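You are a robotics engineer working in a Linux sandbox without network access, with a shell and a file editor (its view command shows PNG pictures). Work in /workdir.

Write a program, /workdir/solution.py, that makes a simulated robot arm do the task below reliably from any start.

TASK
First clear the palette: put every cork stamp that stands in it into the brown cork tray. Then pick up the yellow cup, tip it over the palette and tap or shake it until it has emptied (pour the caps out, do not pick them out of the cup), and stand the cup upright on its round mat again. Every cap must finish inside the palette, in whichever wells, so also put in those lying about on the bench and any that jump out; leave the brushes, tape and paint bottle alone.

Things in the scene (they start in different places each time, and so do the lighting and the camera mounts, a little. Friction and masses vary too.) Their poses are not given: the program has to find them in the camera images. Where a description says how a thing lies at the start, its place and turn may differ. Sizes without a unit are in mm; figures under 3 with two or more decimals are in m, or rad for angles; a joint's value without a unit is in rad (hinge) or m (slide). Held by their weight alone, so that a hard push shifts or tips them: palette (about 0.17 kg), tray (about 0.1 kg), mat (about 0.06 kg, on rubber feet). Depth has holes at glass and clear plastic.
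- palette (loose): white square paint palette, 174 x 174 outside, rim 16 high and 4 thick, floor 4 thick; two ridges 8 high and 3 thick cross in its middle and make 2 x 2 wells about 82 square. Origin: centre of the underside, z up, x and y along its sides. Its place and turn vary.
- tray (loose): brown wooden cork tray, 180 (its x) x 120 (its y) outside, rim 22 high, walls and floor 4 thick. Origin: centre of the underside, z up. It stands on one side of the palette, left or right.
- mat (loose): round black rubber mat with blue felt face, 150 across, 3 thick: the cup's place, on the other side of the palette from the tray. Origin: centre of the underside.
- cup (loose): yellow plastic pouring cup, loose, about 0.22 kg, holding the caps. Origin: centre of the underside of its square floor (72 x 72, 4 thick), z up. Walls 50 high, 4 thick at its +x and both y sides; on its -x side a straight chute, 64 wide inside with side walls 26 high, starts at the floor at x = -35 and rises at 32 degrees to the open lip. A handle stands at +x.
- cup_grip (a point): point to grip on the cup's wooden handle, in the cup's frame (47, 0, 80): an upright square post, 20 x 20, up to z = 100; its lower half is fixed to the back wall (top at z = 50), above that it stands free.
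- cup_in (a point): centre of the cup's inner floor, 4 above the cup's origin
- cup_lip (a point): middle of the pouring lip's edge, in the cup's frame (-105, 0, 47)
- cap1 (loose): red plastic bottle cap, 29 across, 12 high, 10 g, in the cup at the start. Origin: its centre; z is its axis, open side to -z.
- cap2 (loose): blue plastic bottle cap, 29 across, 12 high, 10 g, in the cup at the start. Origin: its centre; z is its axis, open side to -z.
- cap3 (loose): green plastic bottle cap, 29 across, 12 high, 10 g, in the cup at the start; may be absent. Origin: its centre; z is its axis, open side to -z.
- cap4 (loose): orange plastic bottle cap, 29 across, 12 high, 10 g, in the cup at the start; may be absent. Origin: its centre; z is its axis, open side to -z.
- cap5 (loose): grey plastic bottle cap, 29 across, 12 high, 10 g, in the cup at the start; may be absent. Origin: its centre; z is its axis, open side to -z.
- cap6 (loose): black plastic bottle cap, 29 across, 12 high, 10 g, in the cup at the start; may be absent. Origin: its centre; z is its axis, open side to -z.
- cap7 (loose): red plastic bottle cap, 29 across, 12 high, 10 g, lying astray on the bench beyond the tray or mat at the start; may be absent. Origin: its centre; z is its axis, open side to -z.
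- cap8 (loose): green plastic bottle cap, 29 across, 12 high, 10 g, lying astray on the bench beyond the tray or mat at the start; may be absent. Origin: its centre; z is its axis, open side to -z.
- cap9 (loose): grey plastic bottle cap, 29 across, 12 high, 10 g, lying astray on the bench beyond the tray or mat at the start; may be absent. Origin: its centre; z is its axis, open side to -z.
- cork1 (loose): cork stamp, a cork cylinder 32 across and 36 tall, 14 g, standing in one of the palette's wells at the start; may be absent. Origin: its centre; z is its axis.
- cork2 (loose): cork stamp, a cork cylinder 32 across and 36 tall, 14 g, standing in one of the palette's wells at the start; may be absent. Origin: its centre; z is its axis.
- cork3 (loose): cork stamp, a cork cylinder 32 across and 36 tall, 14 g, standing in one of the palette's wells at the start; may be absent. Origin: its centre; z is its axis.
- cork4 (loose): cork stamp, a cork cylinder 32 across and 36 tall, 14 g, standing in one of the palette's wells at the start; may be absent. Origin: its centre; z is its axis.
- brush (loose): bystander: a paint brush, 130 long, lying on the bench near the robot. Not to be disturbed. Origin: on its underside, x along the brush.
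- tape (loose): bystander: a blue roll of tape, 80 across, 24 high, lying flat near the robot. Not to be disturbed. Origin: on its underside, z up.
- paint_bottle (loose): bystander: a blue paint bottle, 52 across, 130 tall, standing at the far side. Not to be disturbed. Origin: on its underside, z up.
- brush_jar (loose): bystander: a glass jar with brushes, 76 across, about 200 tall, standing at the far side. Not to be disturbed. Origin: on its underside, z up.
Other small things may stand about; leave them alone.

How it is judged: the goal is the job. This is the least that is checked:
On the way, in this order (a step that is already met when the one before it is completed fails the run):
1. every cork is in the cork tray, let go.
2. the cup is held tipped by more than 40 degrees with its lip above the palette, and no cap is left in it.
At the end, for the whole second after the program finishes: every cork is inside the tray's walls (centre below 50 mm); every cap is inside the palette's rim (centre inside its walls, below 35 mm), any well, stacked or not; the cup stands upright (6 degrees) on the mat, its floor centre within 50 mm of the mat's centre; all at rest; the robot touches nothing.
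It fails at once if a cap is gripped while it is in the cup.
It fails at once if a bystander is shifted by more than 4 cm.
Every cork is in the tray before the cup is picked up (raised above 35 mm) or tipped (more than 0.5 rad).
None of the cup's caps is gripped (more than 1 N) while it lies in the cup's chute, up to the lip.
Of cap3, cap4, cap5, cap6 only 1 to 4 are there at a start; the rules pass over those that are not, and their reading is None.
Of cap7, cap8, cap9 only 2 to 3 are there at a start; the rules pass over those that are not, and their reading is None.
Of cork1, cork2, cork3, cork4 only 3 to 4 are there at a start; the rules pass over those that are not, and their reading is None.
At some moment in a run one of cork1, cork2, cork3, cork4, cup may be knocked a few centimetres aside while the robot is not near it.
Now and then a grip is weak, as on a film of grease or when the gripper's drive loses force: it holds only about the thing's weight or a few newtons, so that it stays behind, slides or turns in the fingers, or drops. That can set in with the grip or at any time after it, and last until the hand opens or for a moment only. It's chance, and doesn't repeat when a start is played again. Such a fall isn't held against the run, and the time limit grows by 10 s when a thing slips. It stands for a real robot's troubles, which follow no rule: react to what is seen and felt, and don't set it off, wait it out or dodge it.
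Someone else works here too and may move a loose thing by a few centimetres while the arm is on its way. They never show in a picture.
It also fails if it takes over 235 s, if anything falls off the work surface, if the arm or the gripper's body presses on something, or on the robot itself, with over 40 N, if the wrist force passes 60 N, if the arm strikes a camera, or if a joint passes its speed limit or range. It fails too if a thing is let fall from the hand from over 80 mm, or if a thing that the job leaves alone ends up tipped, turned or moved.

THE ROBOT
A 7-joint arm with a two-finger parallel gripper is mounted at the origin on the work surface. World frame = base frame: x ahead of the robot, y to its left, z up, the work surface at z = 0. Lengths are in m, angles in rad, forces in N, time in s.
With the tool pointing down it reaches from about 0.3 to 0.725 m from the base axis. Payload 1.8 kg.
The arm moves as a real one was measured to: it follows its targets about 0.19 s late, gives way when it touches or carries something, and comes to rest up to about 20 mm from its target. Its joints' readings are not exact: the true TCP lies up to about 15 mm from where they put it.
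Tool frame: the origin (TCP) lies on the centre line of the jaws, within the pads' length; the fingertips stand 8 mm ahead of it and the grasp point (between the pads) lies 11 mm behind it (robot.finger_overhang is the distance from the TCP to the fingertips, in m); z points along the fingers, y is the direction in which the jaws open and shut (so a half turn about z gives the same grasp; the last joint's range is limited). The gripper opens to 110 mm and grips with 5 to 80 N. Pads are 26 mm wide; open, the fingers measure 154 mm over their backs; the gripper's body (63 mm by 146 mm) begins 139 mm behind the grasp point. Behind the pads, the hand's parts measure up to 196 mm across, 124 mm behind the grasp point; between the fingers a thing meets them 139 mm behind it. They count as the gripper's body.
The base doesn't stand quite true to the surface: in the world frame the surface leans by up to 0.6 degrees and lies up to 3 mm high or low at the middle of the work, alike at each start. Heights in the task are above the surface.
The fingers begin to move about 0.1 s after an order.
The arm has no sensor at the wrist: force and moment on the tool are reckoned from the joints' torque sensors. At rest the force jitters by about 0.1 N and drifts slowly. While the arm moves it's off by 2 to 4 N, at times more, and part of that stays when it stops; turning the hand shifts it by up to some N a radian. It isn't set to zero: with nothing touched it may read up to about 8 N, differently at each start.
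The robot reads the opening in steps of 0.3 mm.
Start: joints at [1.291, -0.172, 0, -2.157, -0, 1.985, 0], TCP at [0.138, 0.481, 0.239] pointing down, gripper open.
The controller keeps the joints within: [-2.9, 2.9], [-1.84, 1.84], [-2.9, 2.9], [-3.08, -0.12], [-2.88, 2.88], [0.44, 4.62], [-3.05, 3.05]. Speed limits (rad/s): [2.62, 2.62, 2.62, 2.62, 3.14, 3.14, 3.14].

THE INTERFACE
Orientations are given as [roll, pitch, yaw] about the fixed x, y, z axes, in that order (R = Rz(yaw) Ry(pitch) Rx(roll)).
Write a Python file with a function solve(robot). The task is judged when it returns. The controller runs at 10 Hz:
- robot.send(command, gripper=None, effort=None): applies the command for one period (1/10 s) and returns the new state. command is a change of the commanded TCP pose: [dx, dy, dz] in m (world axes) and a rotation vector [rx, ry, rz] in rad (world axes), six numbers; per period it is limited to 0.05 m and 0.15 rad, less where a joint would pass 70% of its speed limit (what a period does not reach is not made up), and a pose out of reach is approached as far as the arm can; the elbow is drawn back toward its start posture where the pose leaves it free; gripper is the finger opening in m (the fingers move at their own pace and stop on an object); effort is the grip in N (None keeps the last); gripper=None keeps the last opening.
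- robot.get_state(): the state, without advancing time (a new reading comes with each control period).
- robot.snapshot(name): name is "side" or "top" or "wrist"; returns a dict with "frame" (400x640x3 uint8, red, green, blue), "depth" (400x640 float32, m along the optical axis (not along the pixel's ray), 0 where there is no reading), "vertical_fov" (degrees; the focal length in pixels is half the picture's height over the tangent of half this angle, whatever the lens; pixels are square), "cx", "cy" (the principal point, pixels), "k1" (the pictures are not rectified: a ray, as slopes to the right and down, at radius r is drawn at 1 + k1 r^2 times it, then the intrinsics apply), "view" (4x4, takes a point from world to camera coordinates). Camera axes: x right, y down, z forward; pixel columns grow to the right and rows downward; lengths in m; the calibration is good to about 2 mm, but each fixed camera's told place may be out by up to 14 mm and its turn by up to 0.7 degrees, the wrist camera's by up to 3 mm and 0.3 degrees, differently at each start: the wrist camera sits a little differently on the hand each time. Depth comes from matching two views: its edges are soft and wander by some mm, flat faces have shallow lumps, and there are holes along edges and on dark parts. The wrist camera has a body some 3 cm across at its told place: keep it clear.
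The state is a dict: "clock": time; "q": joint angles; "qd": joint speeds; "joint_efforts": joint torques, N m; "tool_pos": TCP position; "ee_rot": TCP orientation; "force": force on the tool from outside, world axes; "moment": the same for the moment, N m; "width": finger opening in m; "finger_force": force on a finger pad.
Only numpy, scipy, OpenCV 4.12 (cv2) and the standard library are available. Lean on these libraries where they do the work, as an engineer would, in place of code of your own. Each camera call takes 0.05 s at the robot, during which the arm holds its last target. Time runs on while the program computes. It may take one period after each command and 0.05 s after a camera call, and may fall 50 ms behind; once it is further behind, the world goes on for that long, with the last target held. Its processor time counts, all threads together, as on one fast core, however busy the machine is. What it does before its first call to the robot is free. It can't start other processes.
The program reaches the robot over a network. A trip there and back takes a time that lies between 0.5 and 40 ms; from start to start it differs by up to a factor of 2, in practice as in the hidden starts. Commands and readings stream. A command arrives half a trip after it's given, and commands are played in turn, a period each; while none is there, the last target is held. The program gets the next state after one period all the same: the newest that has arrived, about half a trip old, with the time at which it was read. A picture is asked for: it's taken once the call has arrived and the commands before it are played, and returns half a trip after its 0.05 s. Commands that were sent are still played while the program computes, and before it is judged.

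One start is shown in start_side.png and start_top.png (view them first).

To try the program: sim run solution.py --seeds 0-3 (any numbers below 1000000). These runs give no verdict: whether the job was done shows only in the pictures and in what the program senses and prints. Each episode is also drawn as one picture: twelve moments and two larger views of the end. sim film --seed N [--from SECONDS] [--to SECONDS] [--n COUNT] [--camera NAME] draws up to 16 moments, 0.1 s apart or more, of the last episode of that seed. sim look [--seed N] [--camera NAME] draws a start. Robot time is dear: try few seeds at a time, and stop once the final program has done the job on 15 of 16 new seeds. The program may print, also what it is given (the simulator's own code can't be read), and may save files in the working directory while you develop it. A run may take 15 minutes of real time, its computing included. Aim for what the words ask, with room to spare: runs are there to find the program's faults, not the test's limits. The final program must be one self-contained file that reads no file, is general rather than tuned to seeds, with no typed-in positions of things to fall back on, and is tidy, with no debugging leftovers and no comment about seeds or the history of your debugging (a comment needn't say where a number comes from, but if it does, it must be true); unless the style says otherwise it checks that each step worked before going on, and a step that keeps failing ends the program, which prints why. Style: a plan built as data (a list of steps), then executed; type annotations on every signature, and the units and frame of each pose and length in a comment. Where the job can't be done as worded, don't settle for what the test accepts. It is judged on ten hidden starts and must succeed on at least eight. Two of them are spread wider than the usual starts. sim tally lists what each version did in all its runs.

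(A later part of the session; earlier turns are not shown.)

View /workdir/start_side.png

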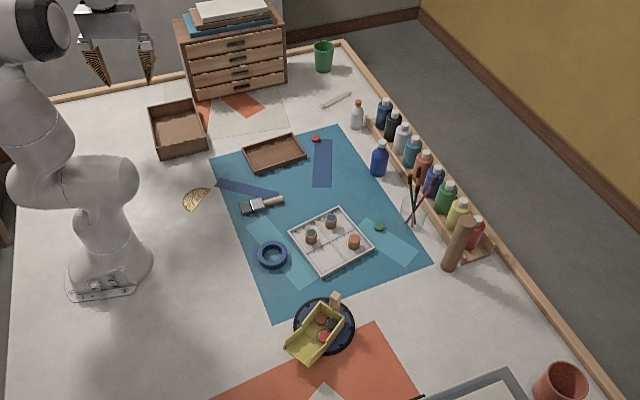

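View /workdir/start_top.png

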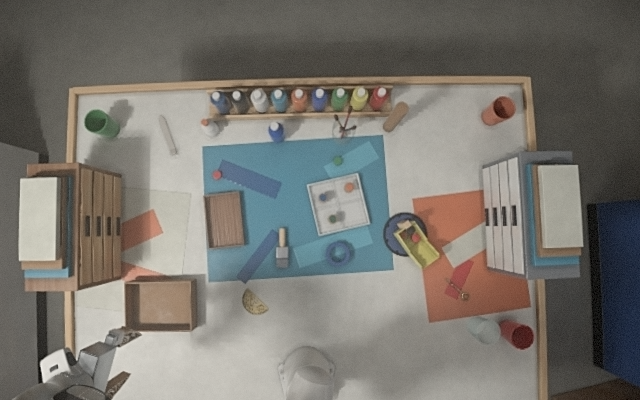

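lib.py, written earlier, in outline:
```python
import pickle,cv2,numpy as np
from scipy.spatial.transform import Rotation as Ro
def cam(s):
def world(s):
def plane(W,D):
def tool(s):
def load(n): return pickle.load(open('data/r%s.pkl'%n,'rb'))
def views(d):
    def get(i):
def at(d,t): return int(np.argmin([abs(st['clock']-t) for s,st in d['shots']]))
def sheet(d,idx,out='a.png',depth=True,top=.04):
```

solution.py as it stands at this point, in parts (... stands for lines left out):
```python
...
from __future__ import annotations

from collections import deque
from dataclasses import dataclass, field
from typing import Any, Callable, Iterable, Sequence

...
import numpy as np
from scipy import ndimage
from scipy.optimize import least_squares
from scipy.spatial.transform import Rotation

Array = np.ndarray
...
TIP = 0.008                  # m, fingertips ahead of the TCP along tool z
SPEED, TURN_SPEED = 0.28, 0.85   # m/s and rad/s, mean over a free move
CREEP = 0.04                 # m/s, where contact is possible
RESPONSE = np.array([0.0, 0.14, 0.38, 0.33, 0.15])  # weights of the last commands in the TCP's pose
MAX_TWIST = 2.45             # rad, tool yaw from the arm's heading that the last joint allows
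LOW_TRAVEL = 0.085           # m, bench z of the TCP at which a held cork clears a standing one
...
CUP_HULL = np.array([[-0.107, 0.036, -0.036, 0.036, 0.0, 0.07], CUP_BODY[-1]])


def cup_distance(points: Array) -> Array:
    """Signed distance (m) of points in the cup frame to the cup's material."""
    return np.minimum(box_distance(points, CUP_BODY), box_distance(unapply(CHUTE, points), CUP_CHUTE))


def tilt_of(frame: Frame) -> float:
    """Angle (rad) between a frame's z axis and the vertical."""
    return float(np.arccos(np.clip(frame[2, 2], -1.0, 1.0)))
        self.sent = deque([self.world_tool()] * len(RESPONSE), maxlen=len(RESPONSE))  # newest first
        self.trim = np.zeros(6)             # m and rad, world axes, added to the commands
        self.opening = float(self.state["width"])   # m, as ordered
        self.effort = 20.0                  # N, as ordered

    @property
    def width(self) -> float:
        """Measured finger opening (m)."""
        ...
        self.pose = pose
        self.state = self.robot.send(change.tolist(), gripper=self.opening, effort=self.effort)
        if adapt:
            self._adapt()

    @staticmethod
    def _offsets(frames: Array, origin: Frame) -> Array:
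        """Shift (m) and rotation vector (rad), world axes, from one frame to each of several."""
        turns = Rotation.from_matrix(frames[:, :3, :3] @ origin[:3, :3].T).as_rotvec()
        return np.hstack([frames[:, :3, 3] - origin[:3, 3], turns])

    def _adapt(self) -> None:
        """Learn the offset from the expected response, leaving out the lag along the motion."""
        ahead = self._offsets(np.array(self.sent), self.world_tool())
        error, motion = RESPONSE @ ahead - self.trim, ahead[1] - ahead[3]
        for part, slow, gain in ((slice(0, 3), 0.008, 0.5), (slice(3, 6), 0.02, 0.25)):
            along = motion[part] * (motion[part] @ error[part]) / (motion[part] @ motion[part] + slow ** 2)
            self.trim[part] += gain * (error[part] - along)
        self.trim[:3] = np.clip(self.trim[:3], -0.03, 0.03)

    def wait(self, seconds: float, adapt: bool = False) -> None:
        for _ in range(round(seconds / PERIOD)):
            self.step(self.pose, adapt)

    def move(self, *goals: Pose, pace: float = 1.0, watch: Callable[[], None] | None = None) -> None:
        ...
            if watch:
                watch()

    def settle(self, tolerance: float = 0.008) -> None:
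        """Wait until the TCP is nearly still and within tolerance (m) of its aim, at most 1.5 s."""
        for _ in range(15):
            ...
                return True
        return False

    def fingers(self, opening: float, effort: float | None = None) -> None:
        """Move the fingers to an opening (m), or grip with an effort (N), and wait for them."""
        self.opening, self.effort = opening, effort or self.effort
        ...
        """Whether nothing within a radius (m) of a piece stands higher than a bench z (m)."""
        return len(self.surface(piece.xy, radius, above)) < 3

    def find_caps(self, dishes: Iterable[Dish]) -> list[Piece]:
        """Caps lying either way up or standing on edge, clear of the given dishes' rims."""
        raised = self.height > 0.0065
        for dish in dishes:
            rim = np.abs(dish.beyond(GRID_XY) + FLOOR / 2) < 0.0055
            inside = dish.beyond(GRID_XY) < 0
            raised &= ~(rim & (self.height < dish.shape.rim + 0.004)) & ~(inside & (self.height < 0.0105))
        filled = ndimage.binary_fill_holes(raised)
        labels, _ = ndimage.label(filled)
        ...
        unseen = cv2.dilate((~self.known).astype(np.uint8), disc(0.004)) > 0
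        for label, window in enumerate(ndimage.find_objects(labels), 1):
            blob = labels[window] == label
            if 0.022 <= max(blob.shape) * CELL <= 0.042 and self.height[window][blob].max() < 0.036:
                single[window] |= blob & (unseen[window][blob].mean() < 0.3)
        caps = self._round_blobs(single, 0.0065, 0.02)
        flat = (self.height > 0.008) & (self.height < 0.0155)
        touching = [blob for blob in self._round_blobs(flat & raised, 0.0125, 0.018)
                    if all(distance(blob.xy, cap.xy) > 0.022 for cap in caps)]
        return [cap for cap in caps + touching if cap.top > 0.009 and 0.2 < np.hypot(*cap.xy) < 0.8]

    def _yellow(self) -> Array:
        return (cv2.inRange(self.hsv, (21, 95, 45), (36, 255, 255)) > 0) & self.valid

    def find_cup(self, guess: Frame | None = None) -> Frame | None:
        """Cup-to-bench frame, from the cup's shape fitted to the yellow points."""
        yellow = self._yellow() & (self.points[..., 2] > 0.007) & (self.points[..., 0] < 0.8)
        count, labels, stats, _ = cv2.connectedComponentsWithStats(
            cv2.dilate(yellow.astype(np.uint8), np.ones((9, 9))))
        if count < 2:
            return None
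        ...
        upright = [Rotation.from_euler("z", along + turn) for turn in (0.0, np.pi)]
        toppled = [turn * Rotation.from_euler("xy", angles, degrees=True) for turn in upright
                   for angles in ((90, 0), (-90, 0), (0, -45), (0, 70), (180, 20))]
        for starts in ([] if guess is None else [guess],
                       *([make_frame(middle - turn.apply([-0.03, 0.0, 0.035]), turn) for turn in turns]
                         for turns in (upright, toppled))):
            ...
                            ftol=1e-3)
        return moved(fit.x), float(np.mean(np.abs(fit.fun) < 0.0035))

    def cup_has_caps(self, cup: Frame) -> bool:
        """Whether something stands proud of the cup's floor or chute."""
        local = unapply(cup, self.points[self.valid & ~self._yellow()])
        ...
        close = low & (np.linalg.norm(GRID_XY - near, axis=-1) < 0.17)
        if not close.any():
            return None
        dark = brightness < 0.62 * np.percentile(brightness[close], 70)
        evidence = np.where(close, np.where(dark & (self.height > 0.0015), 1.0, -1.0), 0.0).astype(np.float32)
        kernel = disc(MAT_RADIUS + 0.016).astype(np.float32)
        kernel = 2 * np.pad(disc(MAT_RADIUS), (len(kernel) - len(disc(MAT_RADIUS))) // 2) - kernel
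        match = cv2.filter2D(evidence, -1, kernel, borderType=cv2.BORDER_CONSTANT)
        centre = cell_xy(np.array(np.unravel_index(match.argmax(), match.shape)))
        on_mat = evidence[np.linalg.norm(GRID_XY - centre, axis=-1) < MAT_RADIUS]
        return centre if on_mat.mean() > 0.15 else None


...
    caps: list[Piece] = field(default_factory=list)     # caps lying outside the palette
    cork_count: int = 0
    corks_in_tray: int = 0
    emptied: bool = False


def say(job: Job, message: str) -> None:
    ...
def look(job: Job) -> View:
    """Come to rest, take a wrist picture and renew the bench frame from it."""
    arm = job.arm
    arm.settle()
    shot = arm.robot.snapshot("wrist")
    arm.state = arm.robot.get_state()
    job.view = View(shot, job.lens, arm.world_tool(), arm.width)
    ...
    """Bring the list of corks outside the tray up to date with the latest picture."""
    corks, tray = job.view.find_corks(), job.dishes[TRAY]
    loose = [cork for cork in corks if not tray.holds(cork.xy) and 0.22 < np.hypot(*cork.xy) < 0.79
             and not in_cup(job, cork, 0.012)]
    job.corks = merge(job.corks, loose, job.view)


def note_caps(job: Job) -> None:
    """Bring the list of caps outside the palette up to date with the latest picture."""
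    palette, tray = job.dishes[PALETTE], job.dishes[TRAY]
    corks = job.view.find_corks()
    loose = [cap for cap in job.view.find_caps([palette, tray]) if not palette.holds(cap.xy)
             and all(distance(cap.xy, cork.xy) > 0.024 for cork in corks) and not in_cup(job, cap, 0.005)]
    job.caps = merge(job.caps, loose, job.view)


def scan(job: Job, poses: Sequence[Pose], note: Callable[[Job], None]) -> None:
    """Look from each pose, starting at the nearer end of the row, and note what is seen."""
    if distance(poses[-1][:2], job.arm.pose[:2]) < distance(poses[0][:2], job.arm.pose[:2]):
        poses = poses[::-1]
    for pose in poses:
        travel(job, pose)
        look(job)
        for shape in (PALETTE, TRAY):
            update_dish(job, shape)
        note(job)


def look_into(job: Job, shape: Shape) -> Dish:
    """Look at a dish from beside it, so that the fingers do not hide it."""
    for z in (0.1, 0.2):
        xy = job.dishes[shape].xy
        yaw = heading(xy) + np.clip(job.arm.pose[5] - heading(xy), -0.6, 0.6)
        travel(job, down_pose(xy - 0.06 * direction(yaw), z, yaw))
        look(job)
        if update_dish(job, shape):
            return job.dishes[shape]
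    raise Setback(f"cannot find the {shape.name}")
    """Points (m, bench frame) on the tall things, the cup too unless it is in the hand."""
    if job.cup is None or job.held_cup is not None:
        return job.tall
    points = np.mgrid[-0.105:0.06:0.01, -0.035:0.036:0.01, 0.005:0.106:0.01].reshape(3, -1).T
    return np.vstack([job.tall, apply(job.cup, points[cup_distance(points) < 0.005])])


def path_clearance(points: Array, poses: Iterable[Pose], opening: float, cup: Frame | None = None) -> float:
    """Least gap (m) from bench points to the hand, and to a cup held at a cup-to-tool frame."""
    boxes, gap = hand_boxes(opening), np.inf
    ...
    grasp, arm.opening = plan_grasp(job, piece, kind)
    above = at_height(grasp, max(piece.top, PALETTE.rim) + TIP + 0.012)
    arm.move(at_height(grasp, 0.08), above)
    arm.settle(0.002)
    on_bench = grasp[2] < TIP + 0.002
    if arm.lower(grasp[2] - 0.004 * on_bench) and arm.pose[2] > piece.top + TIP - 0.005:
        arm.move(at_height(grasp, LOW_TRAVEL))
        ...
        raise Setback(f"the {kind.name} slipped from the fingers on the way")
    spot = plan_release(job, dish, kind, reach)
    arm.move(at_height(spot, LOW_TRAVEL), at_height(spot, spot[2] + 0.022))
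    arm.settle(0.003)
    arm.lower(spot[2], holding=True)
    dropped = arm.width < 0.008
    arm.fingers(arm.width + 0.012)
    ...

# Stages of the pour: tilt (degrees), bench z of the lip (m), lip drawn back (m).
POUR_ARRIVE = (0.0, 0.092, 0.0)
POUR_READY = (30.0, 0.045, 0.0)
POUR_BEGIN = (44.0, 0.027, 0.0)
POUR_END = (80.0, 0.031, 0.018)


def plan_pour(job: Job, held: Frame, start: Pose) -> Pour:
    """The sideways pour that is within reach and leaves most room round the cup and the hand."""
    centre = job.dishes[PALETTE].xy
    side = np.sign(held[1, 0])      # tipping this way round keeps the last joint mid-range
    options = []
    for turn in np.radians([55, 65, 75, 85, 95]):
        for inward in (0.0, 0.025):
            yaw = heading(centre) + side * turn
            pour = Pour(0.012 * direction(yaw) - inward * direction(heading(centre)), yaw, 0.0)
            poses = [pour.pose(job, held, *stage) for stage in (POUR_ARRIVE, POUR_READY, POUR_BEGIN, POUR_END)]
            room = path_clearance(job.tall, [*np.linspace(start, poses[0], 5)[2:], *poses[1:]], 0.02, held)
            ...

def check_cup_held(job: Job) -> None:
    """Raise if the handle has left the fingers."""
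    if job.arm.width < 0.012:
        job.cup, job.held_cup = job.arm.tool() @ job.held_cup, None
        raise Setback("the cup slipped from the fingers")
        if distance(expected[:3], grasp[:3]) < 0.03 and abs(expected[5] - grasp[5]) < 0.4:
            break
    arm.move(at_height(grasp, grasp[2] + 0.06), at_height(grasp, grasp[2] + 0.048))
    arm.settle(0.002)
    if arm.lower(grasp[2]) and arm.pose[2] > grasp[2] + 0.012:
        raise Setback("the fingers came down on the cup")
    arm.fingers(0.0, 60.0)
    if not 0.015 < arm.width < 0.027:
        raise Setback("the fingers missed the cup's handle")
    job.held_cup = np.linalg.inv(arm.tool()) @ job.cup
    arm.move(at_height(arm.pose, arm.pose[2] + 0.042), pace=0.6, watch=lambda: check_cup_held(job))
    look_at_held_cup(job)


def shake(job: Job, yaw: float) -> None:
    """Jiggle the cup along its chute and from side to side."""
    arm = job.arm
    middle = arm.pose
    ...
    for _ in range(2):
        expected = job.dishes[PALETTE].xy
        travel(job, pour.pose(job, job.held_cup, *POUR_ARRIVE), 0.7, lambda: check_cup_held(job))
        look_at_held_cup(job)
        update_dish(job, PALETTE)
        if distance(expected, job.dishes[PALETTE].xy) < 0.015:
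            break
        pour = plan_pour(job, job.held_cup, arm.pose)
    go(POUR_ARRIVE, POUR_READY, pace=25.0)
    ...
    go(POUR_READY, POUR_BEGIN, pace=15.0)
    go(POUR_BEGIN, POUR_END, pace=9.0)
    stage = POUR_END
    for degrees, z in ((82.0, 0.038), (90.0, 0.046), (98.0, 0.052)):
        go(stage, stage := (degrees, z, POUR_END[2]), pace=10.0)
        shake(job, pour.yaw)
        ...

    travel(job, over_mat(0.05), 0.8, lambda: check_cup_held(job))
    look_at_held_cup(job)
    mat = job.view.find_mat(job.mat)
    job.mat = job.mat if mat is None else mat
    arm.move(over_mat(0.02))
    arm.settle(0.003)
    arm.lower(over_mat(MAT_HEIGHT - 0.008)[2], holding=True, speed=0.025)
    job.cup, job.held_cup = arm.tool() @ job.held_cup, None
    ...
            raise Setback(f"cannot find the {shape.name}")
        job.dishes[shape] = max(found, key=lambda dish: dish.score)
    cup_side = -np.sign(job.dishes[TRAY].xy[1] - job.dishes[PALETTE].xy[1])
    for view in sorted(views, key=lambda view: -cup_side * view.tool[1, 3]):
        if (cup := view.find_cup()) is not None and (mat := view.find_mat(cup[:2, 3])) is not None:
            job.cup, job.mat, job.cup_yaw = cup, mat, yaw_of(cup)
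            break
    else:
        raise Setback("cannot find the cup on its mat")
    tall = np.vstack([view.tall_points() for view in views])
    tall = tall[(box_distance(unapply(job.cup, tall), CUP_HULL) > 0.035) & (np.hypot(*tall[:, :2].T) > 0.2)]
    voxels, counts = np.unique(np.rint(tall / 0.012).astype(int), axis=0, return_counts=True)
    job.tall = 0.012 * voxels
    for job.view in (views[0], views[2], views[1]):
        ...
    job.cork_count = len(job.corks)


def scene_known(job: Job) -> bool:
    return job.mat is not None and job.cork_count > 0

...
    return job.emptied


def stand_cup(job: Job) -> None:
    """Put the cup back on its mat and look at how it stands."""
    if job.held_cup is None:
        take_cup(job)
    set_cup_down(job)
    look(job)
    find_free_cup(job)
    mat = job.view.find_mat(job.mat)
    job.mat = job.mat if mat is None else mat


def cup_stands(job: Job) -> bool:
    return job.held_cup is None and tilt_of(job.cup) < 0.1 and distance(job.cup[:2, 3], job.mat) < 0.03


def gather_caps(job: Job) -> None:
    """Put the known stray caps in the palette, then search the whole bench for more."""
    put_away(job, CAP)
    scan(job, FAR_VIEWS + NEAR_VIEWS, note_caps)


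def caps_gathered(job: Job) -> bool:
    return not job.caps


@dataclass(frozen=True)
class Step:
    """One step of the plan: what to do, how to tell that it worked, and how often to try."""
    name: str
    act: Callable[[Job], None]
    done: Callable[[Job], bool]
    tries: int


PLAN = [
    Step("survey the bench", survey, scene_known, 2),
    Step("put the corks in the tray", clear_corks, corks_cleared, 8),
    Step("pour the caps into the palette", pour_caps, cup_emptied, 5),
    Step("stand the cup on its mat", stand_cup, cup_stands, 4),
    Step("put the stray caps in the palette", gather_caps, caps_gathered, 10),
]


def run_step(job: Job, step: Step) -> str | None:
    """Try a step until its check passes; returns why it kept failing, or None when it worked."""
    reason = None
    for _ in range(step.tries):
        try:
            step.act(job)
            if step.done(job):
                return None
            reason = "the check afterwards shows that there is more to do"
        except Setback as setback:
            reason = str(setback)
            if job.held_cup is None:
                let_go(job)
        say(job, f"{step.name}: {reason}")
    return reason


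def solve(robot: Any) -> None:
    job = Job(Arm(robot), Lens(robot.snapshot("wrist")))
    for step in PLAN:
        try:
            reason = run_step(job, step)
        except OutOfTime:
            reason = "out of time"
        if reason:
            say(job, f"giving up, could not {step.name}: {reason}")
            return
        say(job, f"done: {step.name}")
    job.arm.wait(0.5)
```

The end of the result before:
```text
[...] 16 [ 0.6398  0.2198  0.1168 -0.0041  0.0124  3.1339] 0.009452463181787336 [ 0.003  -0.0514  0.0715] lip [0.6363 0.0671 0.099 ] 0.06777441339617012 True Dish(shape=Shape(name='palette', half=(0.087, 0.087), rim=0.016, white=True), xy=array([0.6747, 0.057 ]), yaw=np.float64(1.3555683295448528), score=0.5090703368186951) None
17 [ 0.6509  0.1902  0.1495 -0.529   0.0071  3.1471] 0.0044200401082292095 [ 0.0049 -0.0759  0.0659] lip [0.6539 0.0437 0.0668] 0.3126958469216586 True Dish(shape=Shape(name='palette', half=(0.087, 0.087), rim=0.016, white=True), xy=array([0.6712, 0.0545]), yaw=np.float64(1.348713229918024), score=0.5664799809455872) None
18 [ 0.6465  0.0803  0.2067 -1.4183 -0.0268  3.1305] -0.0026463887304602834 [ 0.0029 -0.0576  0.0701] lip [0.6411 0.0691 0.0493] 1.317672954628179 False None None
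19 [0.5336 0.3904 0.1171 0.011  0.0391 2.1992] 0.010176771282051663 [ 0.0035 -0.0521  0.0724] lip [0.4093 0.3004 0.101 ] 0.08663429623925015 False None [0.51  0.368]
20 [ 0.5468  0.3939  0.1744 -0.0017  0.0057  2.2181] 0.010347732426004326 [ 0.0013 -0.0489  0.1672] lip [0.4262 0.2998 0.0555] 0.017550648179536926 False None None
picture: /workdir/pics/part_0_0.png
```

View /workdir/pics/part_0_0.png

```bash
cd /workdir; cat > c.py <<'E'
from lib import *
import solution as S
d=load(22082975);g=views(d)
ims=[]
for i in (14,15,18,20):
    v=g(i);c=v.find_cup(v.tool@np.array([[0,1,0,.003],[1,0,0,-.047],[0,0,-1,.068 if i in(15,18) else .165],[0,0,0,1]]))
    print(i,(np.linalg.inv(v.tool)@c))
    P=S.unapply(c,v.points[v.valid]);col=d['shots'][i][0]['frame'][v.valid][:,::-1];m=(abs(P)<[.12,.06,.11]).all(1);P=P[m];col=col[m]
    row=[]
    for a,b in((0,2),(0,1)):
        im=np.zeros((400,640,3),'u1');off=330 if b==2 else 200
        G=np.zeros((400,640,3));G[...,0]=(np.arange(640)-400)/3000;G[...,b]=((off-np.arange(400))/3000)[:,None];G[...,3-b]=(.034 if b==2 else .045)
        im[(S.cup_distance(G.reshape(-1,3))<0).reshape(400,640)]=(90,0,0)
        if b==2: G[...,1]=0;im[(S.cup_distance(G.reshape(-1,3))<0).reshape(400,640)]=(0,0,120)
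        im[np.clip(off-P[:,b]*3000,0,399).astype(int),np.clip(400+P[:,0]*3000,0,639).astype(int)]=col;row.append(im)
    ims.append(np.hstack(row))
cv2.imwrite('a.png',np.vstack(ims))
E
python3 c.py
```

View /workdir/a.png

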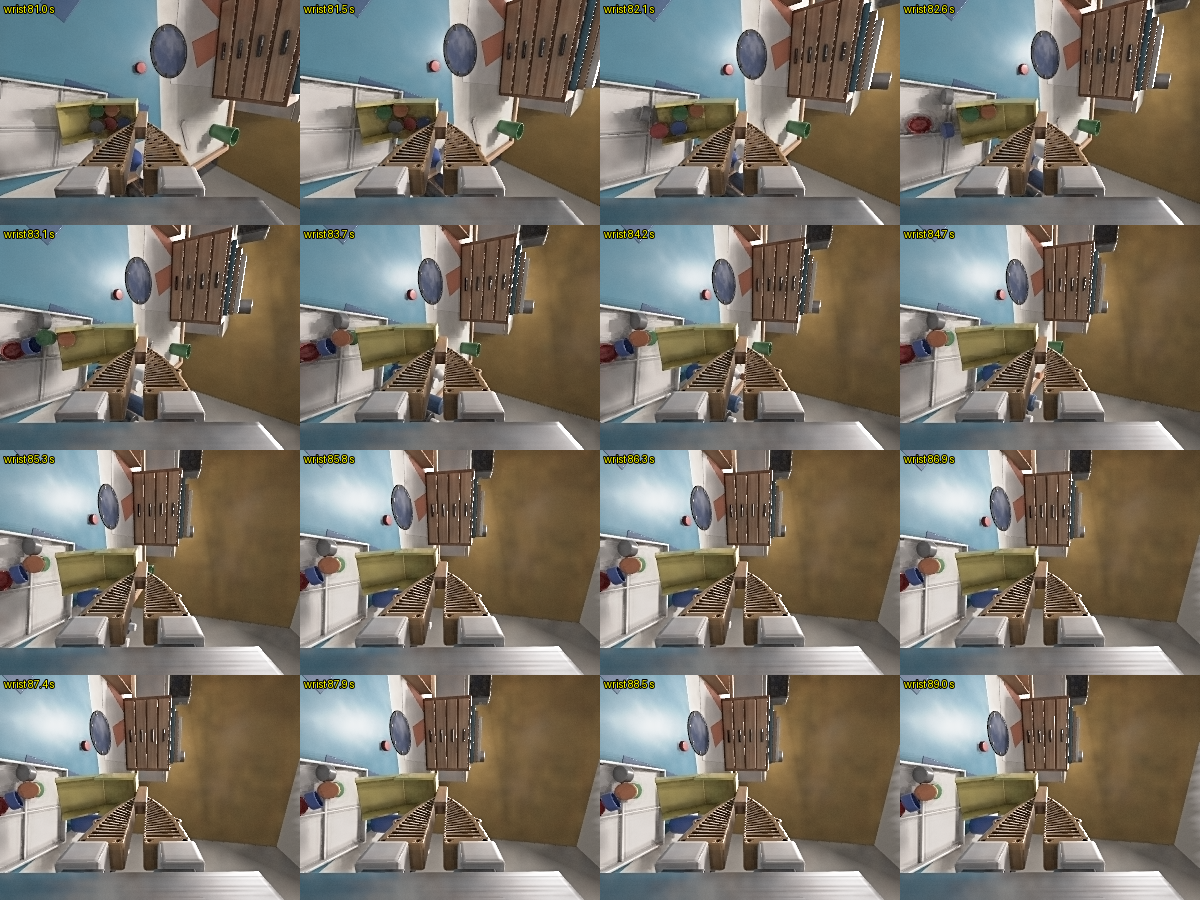

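```text
14 [[ 0.0086  0.9999 -0.0124 -0.0029]
 [ 0.9999 -0.0087 -0.0087 -0.0361]
 [-0.0088 -0.0123 -0.9999  0.1645]
 [ 0.      0.      0.      1.    ]]
15 [[ 0.0079  0.9999 -0.0142  0.0027]
 [ 1.     -0.0079 -0.0049 -0.0446]
 [-0.005  -0.0142 -0.9999  0.0674]
 [ 0.      0.      0.      1.    ]]
18 [[ 0.0057  0.9999 -0.0101  0.0026]
 [ 0.9999 -0.0055  0.0128 -0.0452]
 [ 0.0128 -0.0102 -0.9999  0.0687]
 [ 0.      0.      0.      1.    ]]
20 [[ 0.0114  0.9999 -0.0091  0.0011]
 [ 0.9999 -0.0114  0.0021 -0.0474]
 [ 0.002  -0.0091 -1.      0.1671]
 [ 0.      0.      0.      1.    ]]
```

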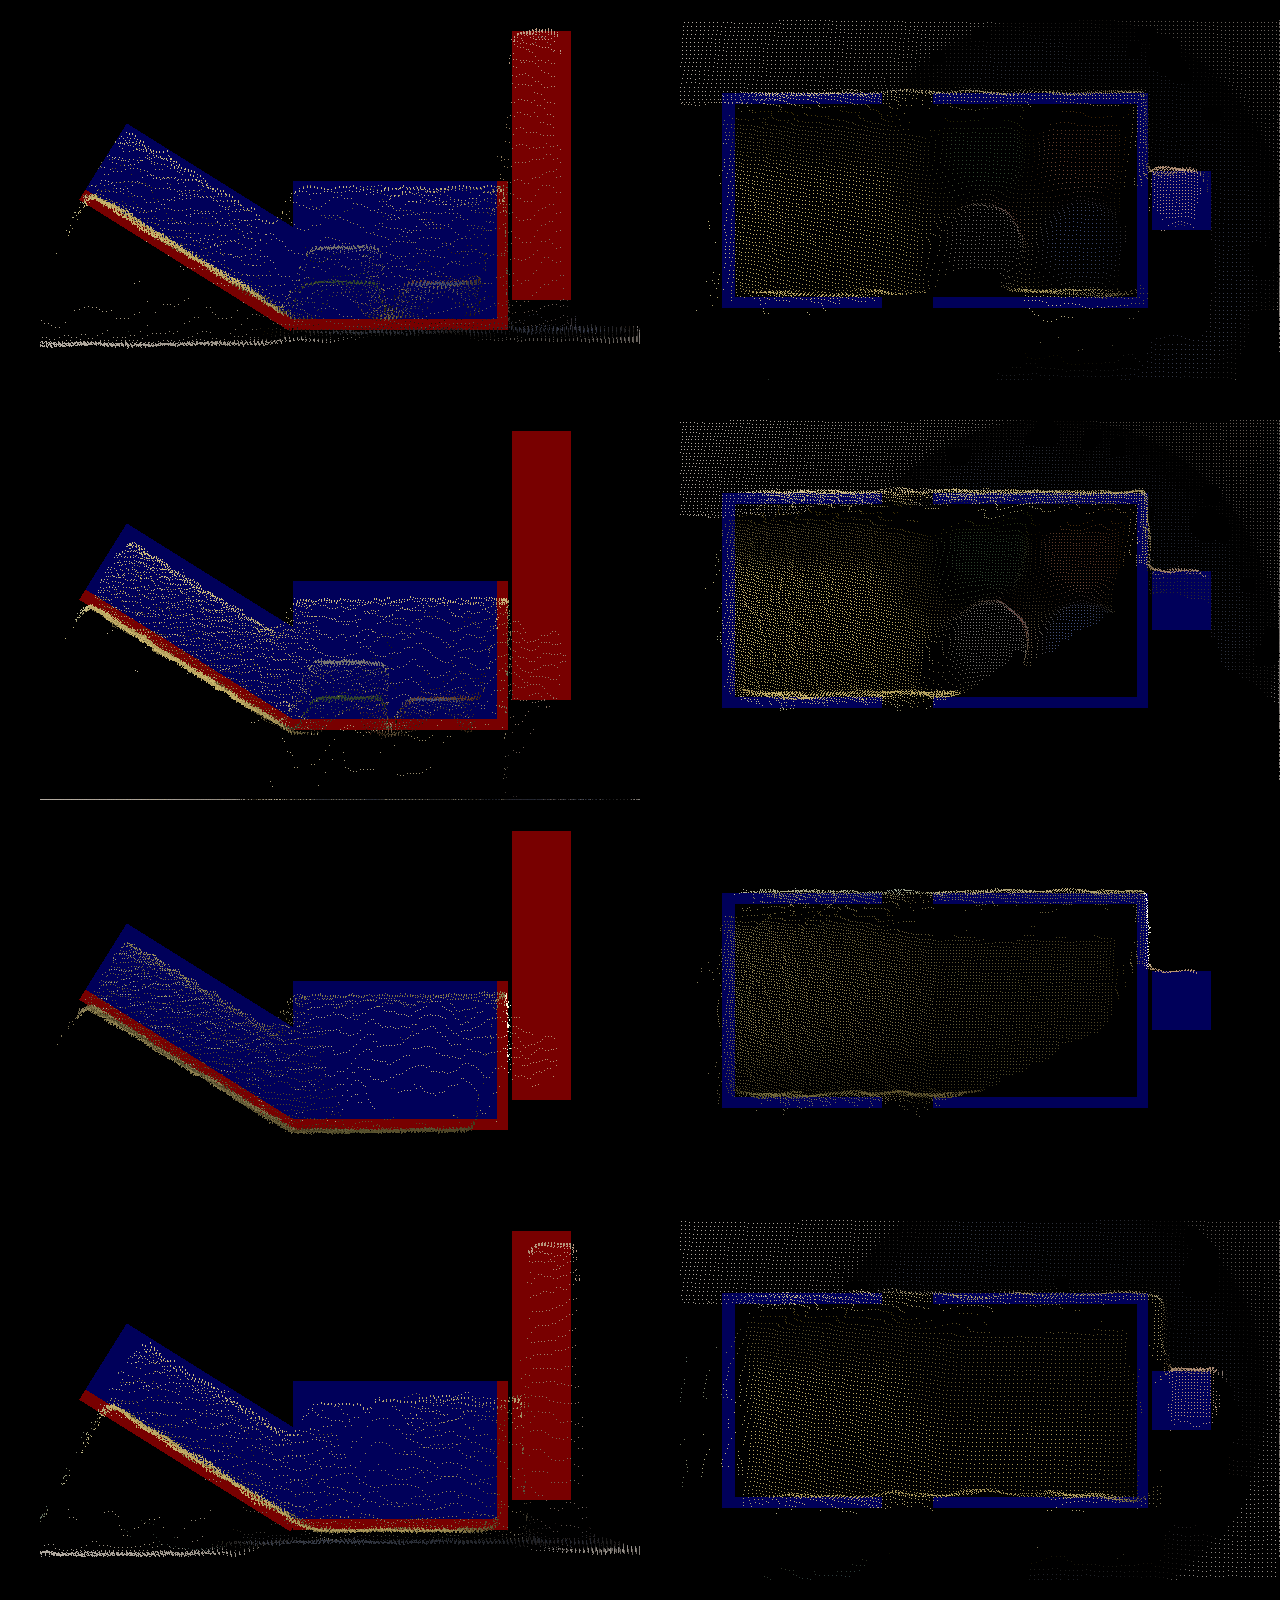

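```bash
cd /workdir; cat > c.py <<'E'
from lib import *
d=load(22082975);L=[l for l in d['log'] if l[2]['clock']<70]
c=np.array([l[0][:3] for l in L]);p=np.array([l[2]['tool_pos'] for l in L]);t=np.array([l[2]['clock'] for l in L])
dp=np.diff(p,axis=0,prepend=p[:1])
N=9
for ax in (0,1,2):
    A=np.stack([c[N-k:len(c)-k,ax] for k in range(N)],1);b=dp[N:,ax]
    w=np.linalg.lstsq(A,b,rcond=None)[0];print(w,w.sum(),(A@w-b).std(),(w*np.arange(N)).sum())
E
python3 c.py
```

```text
[-0.0387  0.2448  0.3553  0.3067  0.1135  0.0383  0.0384 -0.1878  0.131 ] 1.0014830956254668 0.0012841543065011392 2.4847136511520995
[-0.0242  0.2629  0.403   0.3437  0.1399  0.0026 -0.0313 -0.1281  0.0134] 0.981941477070312 0.0009263037247055074 1.69574144949154
[-0.0803  0.1444  0.3451  0.3759  0.2364  0.0508 -0.0401 -0.129   0.0528] 0.9560840644756136 0.0008269863791499158 2.441057562656079
```

```bash
cd /workdir; cat > ed.py <<'E'
class Ed:
    def __init__(s): s.s=open('solution.py').read()
    def rep(s,a,b):
        assert s.s.count(a)==1,(s.s.count(a),a); s.s=s.s.replace(a,b)
    def span(s,a,b,new):
        assert s.s.count(a)==1,(s.s.count(a),a); i=s.s.index(a); j=s.s.index(b,i) if b else len(s.s); s.s=s.s[:i]+new+s.s[j:]
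    def save(s): open('solution.py','w').write(s.s)
E
python3 - <<'E'
from ed import Ed
e=Ed()
e.rep("from scipy.spatial.transform","from scipy.spatial import cKDTree\nfrom scipy.spatial.transform")
e.span("RESPONSE = np","MAX_TWIST","""# Share of each of the last commands, newest first, in where the TCP is now.
RESPONSE = np.array([0.0, 0.2, 0.37, 0.33, 0.15, 0.02, -0.03, -0.04])
BUMP = 26.0                  # N, a force on the tool at which the arm backs off
""")
e.span("def cup_distance","def tilt_of",'''def cup_surface() -> tuple[Array, Array]:
    """Points (m, cup frame) about 3 mm apart on the cup's outside, and their normals."""
    points, normals = [], []
    for frame, boxes in ((np.eye(4), CUP_BODY), (CHUTE, CUP_CHUTE)):
        for box in boxes.reshape(-1, 3, 2):
            ticks = [np.linspace(low + 0.001, high - 0.001, int((high - low) / 0.003) + 1) for low, high in box]
            for axis, end in np.ndindex(3, 2):
                face = np.stack(np.meshgrid(*ticks[:axis], box[axis, end], *ticks[axis + 1:]), -1).reshape(-1, 3)
                points.append(apply(frame, face))
                normals.append(np.tile((2 * end - 1) * frame[:3, axis], (len(face), 1)))
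    points, normals = np.vstack(points), np.vstack(normals)
    probes = points + 0.0015 * normals
    free = np.minimum(box_distance(probes, CUP_BODY), box_distance(unapply(CHUTE, probes), CUP_CHUTE)) > 0
    return points[free], normals[free]


CUP_POINTS, CUP_NORMALS = cup_surface()


''')
e.rep('''        if adapt:
            self._adapt()
''','''        if adapt:
            self._adapt()
        force = np.linalg.norm(self.state["force"])
        if force > BUMP and not self.backing_off:
            self.back_off()
            raise Setback("the hand bumped into something")

    def back_off(self) -> None:
        """Give way along the force on the tool, and upward."""
        self.backing_off = True
        pose = self.pose.copy()
        pose[:3] = self.tool()[:3, 3] + 0.01 * self.state["force"] / np.linalg.norm(self.state["force"])
        self.step(at_height(pose, pose[2] + 0.01), adapt=False)
        self.wait(0.5)
        self.backing_off = False
''')
e.rep("# N, as ordered\n","# N, as ordered\n        self.backing_off = False\n")
e.span("        for part, slow, gain in","    def wait",'''        for part, slow, gain in ((slice(0, 3), 0.012, 0.5), (slice(3, 6), 0.03, 0.25)):
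            along = motion[part] * (motion[part] @ error[part]) / (motion[part] @ motion[part] + slow ** 2)
            self.trim[part] += gain * (error[part] - along) / (1 + np.linalg.norm(motion[part]) / (2 * slow))

''')
e.rep('''    def wait(self, seconds: float, adapt: bool = False) -> None:
        for _ in range(round(seconds / PERIOD)):
            self.step(self.pose, adapt)''','''    def wait(self, seconds: float) -> None:
        for _ in range(round(seconds / PERIOD)):
            self.step(self.pose, adapt=False)''')
e.span("    def settle(","    def fingers(",'''    def settle(self, tolerance: float) -> None:
        """Wait, at most 1.5 s, until the TCP is nearly still and within tolerance (m) of its aim."""
        for _ in range(15):
            before = self.tool()[:3, 3]
            self.step(self.pose, adapt=distance(before, self.pose[:3]) > 0.5 * tolerance)
            now = self.tool()[:3, 3]
            if distance(now, self.pose[:3]) < tolerance and distance(now, before) < 0.002:
                return

    def lower(self, z: float, holding: bool = False, speed: float = CREEP) -> bool:
        """Creep down to bench z (m), stopping short on contact; says whether there was contact."""
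        rest = self.state["force"][2]
        steps = max(1, int(np.ceil((self.pose[2] - z) / (speed * PERIOD))))
        for height in np.r_[np.linspace(self.pose[2], z, steps + 1)[1:], [z] * 10]:
            self.step(at_height(self.pose, height))
            reached = self.tool()[2, 3]
            pressed = not holding and self.state["finger_force"] > 1.5
            if pressed or self.state["force"][2] - rest > 5.5:
                self.step(at_height(self.pose, reached + 0.002), adapt=False)
                self.wait(0.2)
                return True
            if reached < z + 0.002 and height == z:
                break
        return False

''')
e.rep("    arm.settle()\n","    arm.settle(0.025)\n")
e.rep("arm.settle(0.002)\n    on_bench","arm.settle(0.004)\n    on_bench")
e.rep("arm.settle(0.002)\n    if arm.lower(grasp[2])","arm.settle(0.005)\n    if arm.lower(grasp[2])")
e.rep("    arm.settle(0.003)\n    arm.lower(spot","    arm.settle(0.005)\n    arm.lower(spot")
e.rep("    arm.settle(0.003)\n    arm.lower(over","    arm.settle(0.006)\n    arm.lower(over")
# caps
e.rep('''            if 0.022 <= max(blob.shape) * CELL <= 0.042 and self.height[window][blob].max() < 0.036:
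                single[window] |= blob & (unseen[window][blob].mean() < 0.3)
''','''            if (0.022 <= max(blob.shape) * CELL <= 0.042 and blob.sum() * CELL ** 2 < 0.00105
                    and self.height[window][blob].max() < 0.036 and unseen[window][blob].mean() < 0.25):
                single[window] |= blob
''')
e.span("        caps = self._round_blobs(single","    def _yellow",'''        caps = self._round_blobs(single, 0.0065, 0.02)
        flat = raised & (self.height > 0.008) & (self.height < 0.0155)
        perched = (self.height > 0.0215) & (self.height < 0.036) & (np.abs(palette.beyond(GRID_XY)) < 0.03)
        for blob in self._round_blobs(flat, 0.0125, 0.018) + self._round_blobs(perched, 0.011, 0.018):
            if all(distance(blob.xy, cap.xy) > 0.022 for cap in caps):
                caps.append(blob)
        return [cap for cap in caps if cap.top > 0.009 and 0.2 < np.hypot(*cap.xy) < 0.8]

    def find_heaped(self, palette: Dish) -> list[Piece]:
        """Caps piled so high in the palette that their centres stand well above its rim."""
        heaps = self._round_blobs((self.height > 0.036) & (palette.beyond(GRID_XY) < 0.01), 0.006, 0.02)
        return [heap for heap in heaps if 0.0415 < heap.top < 0.06]

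''')
e.rep("def find_caps(self, dishes: Iterable[Dish])","def find_caps(self, palette: Dish, tray: Dish)")
e.rep("clear of the given dishes' rims.","also against or on a dish's rim.")
e.rep('''        for dish in dishes:
            rim = np.abs(dish.beyond(GRID_XY) + FLOOR / 2) < 0.0055
            inside = dish.beyond(GRID_XY) < 0
''','''        for dish in (palette, tray):
            edge = dish.beyond(GRID_XY)
            rim, inside = np.abs(edge + FLOOR / 2) < 0.0055, edge < 0
''')
e.span("        for starts in ([] if guess","    def cup_has_caps",'''        best, share = None, 0.0
        for starts in ([] if guess is None else [guess],
                       *([make_frame(middle - turn.apply([-0.03, 0.0, 0.03]), turn) for turn in turns]
                         for turns in (upright, toppled))):
            best, share = max([(best, share), *(self._fit_cup(points, start) for start in starts)],
                              key=lambda fit: fit[1])
            if share > 0.85:
                break
        if share < 0.75:
            return None
        around = self.points[::2, ::2][self.valid[::2, ::2]].astype(float)
        around = around[np.linalg.norm(around - apply(best, CUP_GRIP), axis=1) < 0.06]
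        handle = around[box_distance(unapply(best, around), CUP_BODY[-1:]) < 0.005]
        return self._fit_cup(np.vstack([points, handle[::len(handle) // 100 + 1]]), best)[0]

    def _fit_cup(self, points: Array, cup: Frame) -> tuple[Frame, float]:
        """ICP on the faces turned to the camera: the cup's frame and the share of points that fit."""
        for scale in (0.01, 0.004, 0.002):      # m, misfit at which a point's weight halves
            facing = np.sum(CUP_NORMALS * (unapply(cup, self.camera[:3, 3]) - CUP_POINTS), axis=1) > 0
            tree, normals = cKDTree(CUP_POINTS[facing]), CUP_NORMALS[facing]
            for _ in range(6):
                local = unapply(cup, points)
                gaps, nearest = tree.query(local)
                offsets = local - tree.data[nearest]
                along = np.where(gaps[:, None] < 0.003, normals[nearest], offsets / (gaps[:, None] + 1e-9))
                weights = (1 + (gaps / scale) ** 2) ** -0.5
                change = np.linalg.lstsq(np.c_[along, np.cross(local, along)] * weights[:, None],
                                         np.sum(offsets * along, axis=1) * weights, rcond=1e-3)[0]
                cup = cup @ make_frame(change[:3], Rotation.from_rotvec(change[3:]))
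        return cup, float(np.mean(gaps < 0.003))

''')
e.span("        dark = brightness","        kernel = disc(MAT",'''        dark = brightness < 0.62 * np.percentile(brightness[close], 70)
        evidence = (close * ((self.height > 0.002) * 1.0 + dark - 1.0)).astype(np.float32)
''')
e.rep("centre if on_mat.mean() > 0.15","centre if on_mat.mean() > 0.1")
e.span("    palette, tray = job.dishes[PALETTE], job.dishes[TRAY]\n    corks =","def scan(",'''    palette, tray = job.dishes[PALETTE], job.dishes[TRAY]
    corks = job.view.find_corks()
    loose = [cap for cap in job.view.find_caps(palette, tray) if not palette.holds(cap.xy)
             and all(distance(cap.xy, cork.xy) > 0.024 for cork in corks) and not in_cup(job, cap, 0.005)]
    job.caps = merge(job.caps, loose + (job.view.find_heaped(palette) if job.emptied else []), job.view)


def note_cup(job: Job) -> None:
    """Note where the free cup and its mat are, if the latest picture shows the cup from above."""
    if distance(job.view.camera[:2, 3], job.cup[:2, 3]) < 0.25:
        if (cup := job.view.find_cup(job.cup)) is not None:
            job.cup = cup
        note_mat(job)


def note_mat(job: Job) -> None:
    if (mat := job.view.find_mat(job.mat)) is not None:
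        job.mat = mat


def note_all(job: Job) -> None:
    note_cup(job)
    note_corks(job)
    note_caps(job)


''')
e.rep("             and not in_cup(job, cork, 0.012)]","             and not in_cup(job, cork, 0.012)\n             and not (job.emptied and job.dishes[PALETTE].beyond(cork.xy) < 0.01)]")
e.span("    points = np.mgrid[-0.105","def path_clearance","    return np.vstack([job.tall, apply(job.cup, CUP_POINTS[::7])])\n\n\n")
e.rep("side = np.sign(held[1, 0]) ","side = -np.sign(held[1, 0])")
e.rep("0.015 < arm.width < 0.027","0.012 < arm.width < 0.027")
e.rep("job.arm.width < 0.012:","job.arm.width < 0.009:")
e.rep('''POUR_READY = (30.0, 0.045, 0.0)
POUR_BEGIN = (44.0, 0.027, 0.0)
POUR_END = (80.0, 0.031, 0.018)''','''POUR_READY = (36.0, 0.04, 0.0)
POUR_BEGIN = (44.0, 0.024, 0.0)
POUR_END = (72.0, 0.03, 0.025)''')
e.rep("((82.0, 0.038), (90.0, 0.046), (98.0, 0.052))","((76.0, 0.04), (86.0, 0.046), (96.0, 0.052))")
e.rep("Pour(0.012 * direction(yaw) -","Pour(0.005 * direction(yaw) -")
e.rep('''    mat = job.view.find_mat(job.mat)
    job.mat = job.mat if mat is None else mat
    arm.move(over''','''    note_mat(job)
    arm.move(over''')
e.rep('''    look_at_held_cup(job)


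def shake''','''    look_at_held_cup(job)
    note_mat(job)


def shake''')
e.rep("    emptied: bool = False\n","    emptied: bool = False                   # the cup was seen to be empty\n    inspected: bool = False                 # the bench was searched since a thing was last handled\n")
e.span("    for view in sorted(views, key","    tall = np.vstack([view",'''    cups = (view.find_cup() for view in sorted(views, key=lambda view: -cup_side * view.tool[1, 3]))
    job.cup = next((cup for cup in cups if cup is not None), None)
    if job.cup is None:
        raise Setback("cannot find the cup")
    job.mat, job.cup_yaw = job.cup[:2, 3], yaw_of(job.cup)      # it starts on its mat
''')
e.span("    voxels, counts","def scene_known",'''    job.tall = 0.012 * np.unique(np.rint(tall / 0.012).astype(int), axis=0)
    for job.view in (views[0], views[2], views[1]):
        note_all(job)
    job.cork_count = max(sum(job.dishes[PALETTE].beyond(cork.xy) < 0.01 for cork in view.find_corks())
                         for view in views)


''')
e.span("def stand_cup","def cup_stands",'''def stand_cup(job: Job) -> None:
    """Put the cup back on its mat, then look at how it stands and whether it is empty."""
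    if job.held_cup is None:
        take_cup(job)
    set_cup_down(job)
    look(job)
    find_free_cup(job)
    note_mat(job)
    job.emptied = not job.view.cup_has_caps(job.cup)


''')
e.span("def gather_caps",None,'''def gather_caps(job: Job) -> None:
    put_away(job, CAP)


def caps_gathered(job: Job) -> bool:
    return not job.caps


def inspect(job: Job) -> None:
    """Search the whole bench for anything that jumped out, was dropped or was knocked aside."""
    scan(job, FAR_VIEWS + NEAR_VIEWS, note_all)
    job.inspected = True


def bench_inspected(job: Job) -> bool:
    return job.inspected


@dataclass(frozen=True)
class Step:
    """One step of the plan: what to do, how to tell that it is done, and how often to try."""
    name: str
    act: Callable[[Job], None]
    done: Callable[[Job], bool]
    tries: int


PLAN = [
    Step("survey the bench", survey, scene_known, 2),
    Step("put the corks in the tray", clear_corks, corks_cleared, 8),
    Step("pour the caps into the palette", pour_caps, cup_emptied, 5),
    Step("stand the cup on its mat", stand_cup, cup_stands, 5),
    Step("put the stray caps in the palette", gather_caps, caps_gathered, 9),
    Step("inspect the bench", inspect, bench_inspected, 6),
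]


def attempt(job: Job, step: Step) -> str:
    """Try a step once and free the hand if it goes wrong; returns how it went."""
    job.inspected = False
    try:
        step.act(job)
        return "done" if step.done(job) else "the check afterwards shows that there is more to do"
    except Setback as setback:
        with suppress(Setback):
            if job.held_cup is not None:
                set_cup_down(job)
        with suppress(Setback):
            job.held_cup = None
            let_go(job)
        return str(setback)


def execute(job: Job, plan: Sequence[Step]) -> None:
    """Keep working on the first step whose check fails, until none does or one is out of tries."""
    outcomes: dict[Step, list[str]] = {step: [] for step in plan}
    while step := next((step for step in plan if not step.done(job)), None):
        if len(outcomes[step]) >= step.tries:
            say(job, f"giving up after {step.tries} tries to {step.name}; the last: {outcomes[step][-1]}")
            return
        outcomes[step].append(attempt(job, step))
        say(job, f"{step.name}: {outcomes[step][-1]}")
    say(job, "the job is done")


def solve(robot: Any) -> None:
    job = Job(Arm(robot), Lens(robot.snapshot("wrist")))
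    try:
        execute(job, PLAN)
    except OutOfTime:
        say(job, "giving up: out of time")
''')
e.rep("from dataclasses","from contextlib import suppress\nfrom dataclasses")
e.save()
E
cat > c.py <<'E'
from lib import *
import solution as S,time
d=load(22082975);g=views(d)
P=S.Dish(S.PALETTE,np.array([.665,.055]),1.35);T=S.Dish(S.TRAY,np.array([.415,-.265]),.13)
for i in (1,2,14,15,16,17,18,19,20,21,22,23,24,25,26):
    v=g(i);t=time.time();c=v.find_cup();t=time.time()-t
    if c is not None:
        y=v._yellow()&(v.points[...,2]>.007)&(v.points[...,0]<.8)
        print(i,'%.2f'%t,c[:3,3],(np.linalg.inv(v.tool)@c)[:3,3],'tilt %.3f'%S.tilt_of(c),v._fit_cup(v.points[y][::10].astype(float),c)[1],v.cup_has_caps(c),v.find_mat(np.array([.49,.36])))
    p=v.find_dish(S.PALETTE,P.xy) or P
    print('   ',i,[(x.xy,round(x.top,3)) for x in v.find_caps(p,v.find_dish(S.TRAY,T.xy) or T) if not p.holds(x.xy)],v.find_heaped(p))
E
python3 c.py
```

```text
1 0.03 [0.4863 0.3726 0.0031] [ 0.037  -0.1055  0.225 ] tilt 0.011 0.9054878048780488 True [0.5   0.368]
    1 [(array([0.5471, 0.2571]), 0.012), (array([ 0.5775, -0.2461]), 0.011)] []
2 0.03 [0.4779 0.3659 0.0037] [-0.0847 -0.366   0.2383] tilt 0.020 0.9712230215827338 True [0.492 0.362]
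    2 [(array([ 0.5692, -0.251 ]), 0.012), (array([0.5389, 0.2529]), 0.012)] []
14 0.03 [0.4964 0.3741 0.0031] [-0.0031 -0.0354  0.1651] tilt 0.007 0.9413265306122449 True [0.508 0.368]
    14 [(array([0.5558, 0.2589]), 0.011)] []
15 0.03 [0.4961 0.3767 0.0369] [ 0.0029 -0.0452  0.0713] tilt 0.024 0.9561752988047809 True [0.51  0.368]
    15 [] []
16 0.03 [0.6371 0.174  0.0446] [ 0.0033 -0.0461  0.072 ] tilt 0.003 0.9570815450643777 True [0.504 0.366]
    16 [(array([0.5505, 0.2566]), 0.012)] []
17 0.03 [0.6489 0.1861 0.0639] [ 0.0026 -0.0467  0.0718] tilt 0.523 0.9462540716612378 True [0.502 0.366]
    17 [(array([0.548 , 0.2544]), 0.012)] []
18 0.03 [0.6415 0.1123 0.0828] [ 0.0021 -0.1177  0.0504] tilt 0.829 0.8679245283018868 False [0.504 0.37 ]
    18 [(array([0.5472, 0.2577]), 0.01)] []
19 0.03 [0.497  0.3628 0.0443] [ 0.002  -0.045   0.0732] tilt 0.037 0.9663265306122449 False [0.51  0.368]
    19 [] []
20 0.03 [0.514  0.3691 0.0031] [ 0.001  -0.0414  0.1712] tilt 0.005 0.952755905511811 False [0.508 0.366]
    20 [] []
21 0.03 [0.5049 0.3685 0.0032] [ 0.0545 -0.0992  0.2505] tilt 0.005 0.959349593495935 False [0.502 0.366]
    21 [(array([0.5465, 0.2569]), 0.012), (array([ 0.5771, -0.2463]), 0.011)] []
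22 0.03 [0.4981 0.3625 0.0035] [-0.0692 -0.3603  0.2528] tilt 0.002 0.9468085106382979 False [0.494 0.358]
    22 [(array([ 0.5692, -0.2508]), 0.011), (array([0.5395, 0.2526]), 0.012)] []
    23 [(array([ 0.5584, -0.2491]), 0.012), (array([0.5288, 0.2532]), 0.011)] []
    24 [(array([0.5303, 0.2537]), 0.012), (array([ 0.5568, -0.2478]), 0.012)] []
25 0.03 [0.5026 0.3694 0.0034] [ 0.1984 -0.2017  0.2451] tilt 0.009 0.9560185185185185 False [0.5   0.368]
    25 [(array([0.5442, 0.2591]), 0.011)] []
26 0.15 [0.4492 0.3281 0.024 ] [-0.089  -0.0068  0.1012] tilt 0.553 0.7328431372549019 False [0.5   0.366]
    26 [(array([0.5456, 0.2618]), 0.012)] []
```

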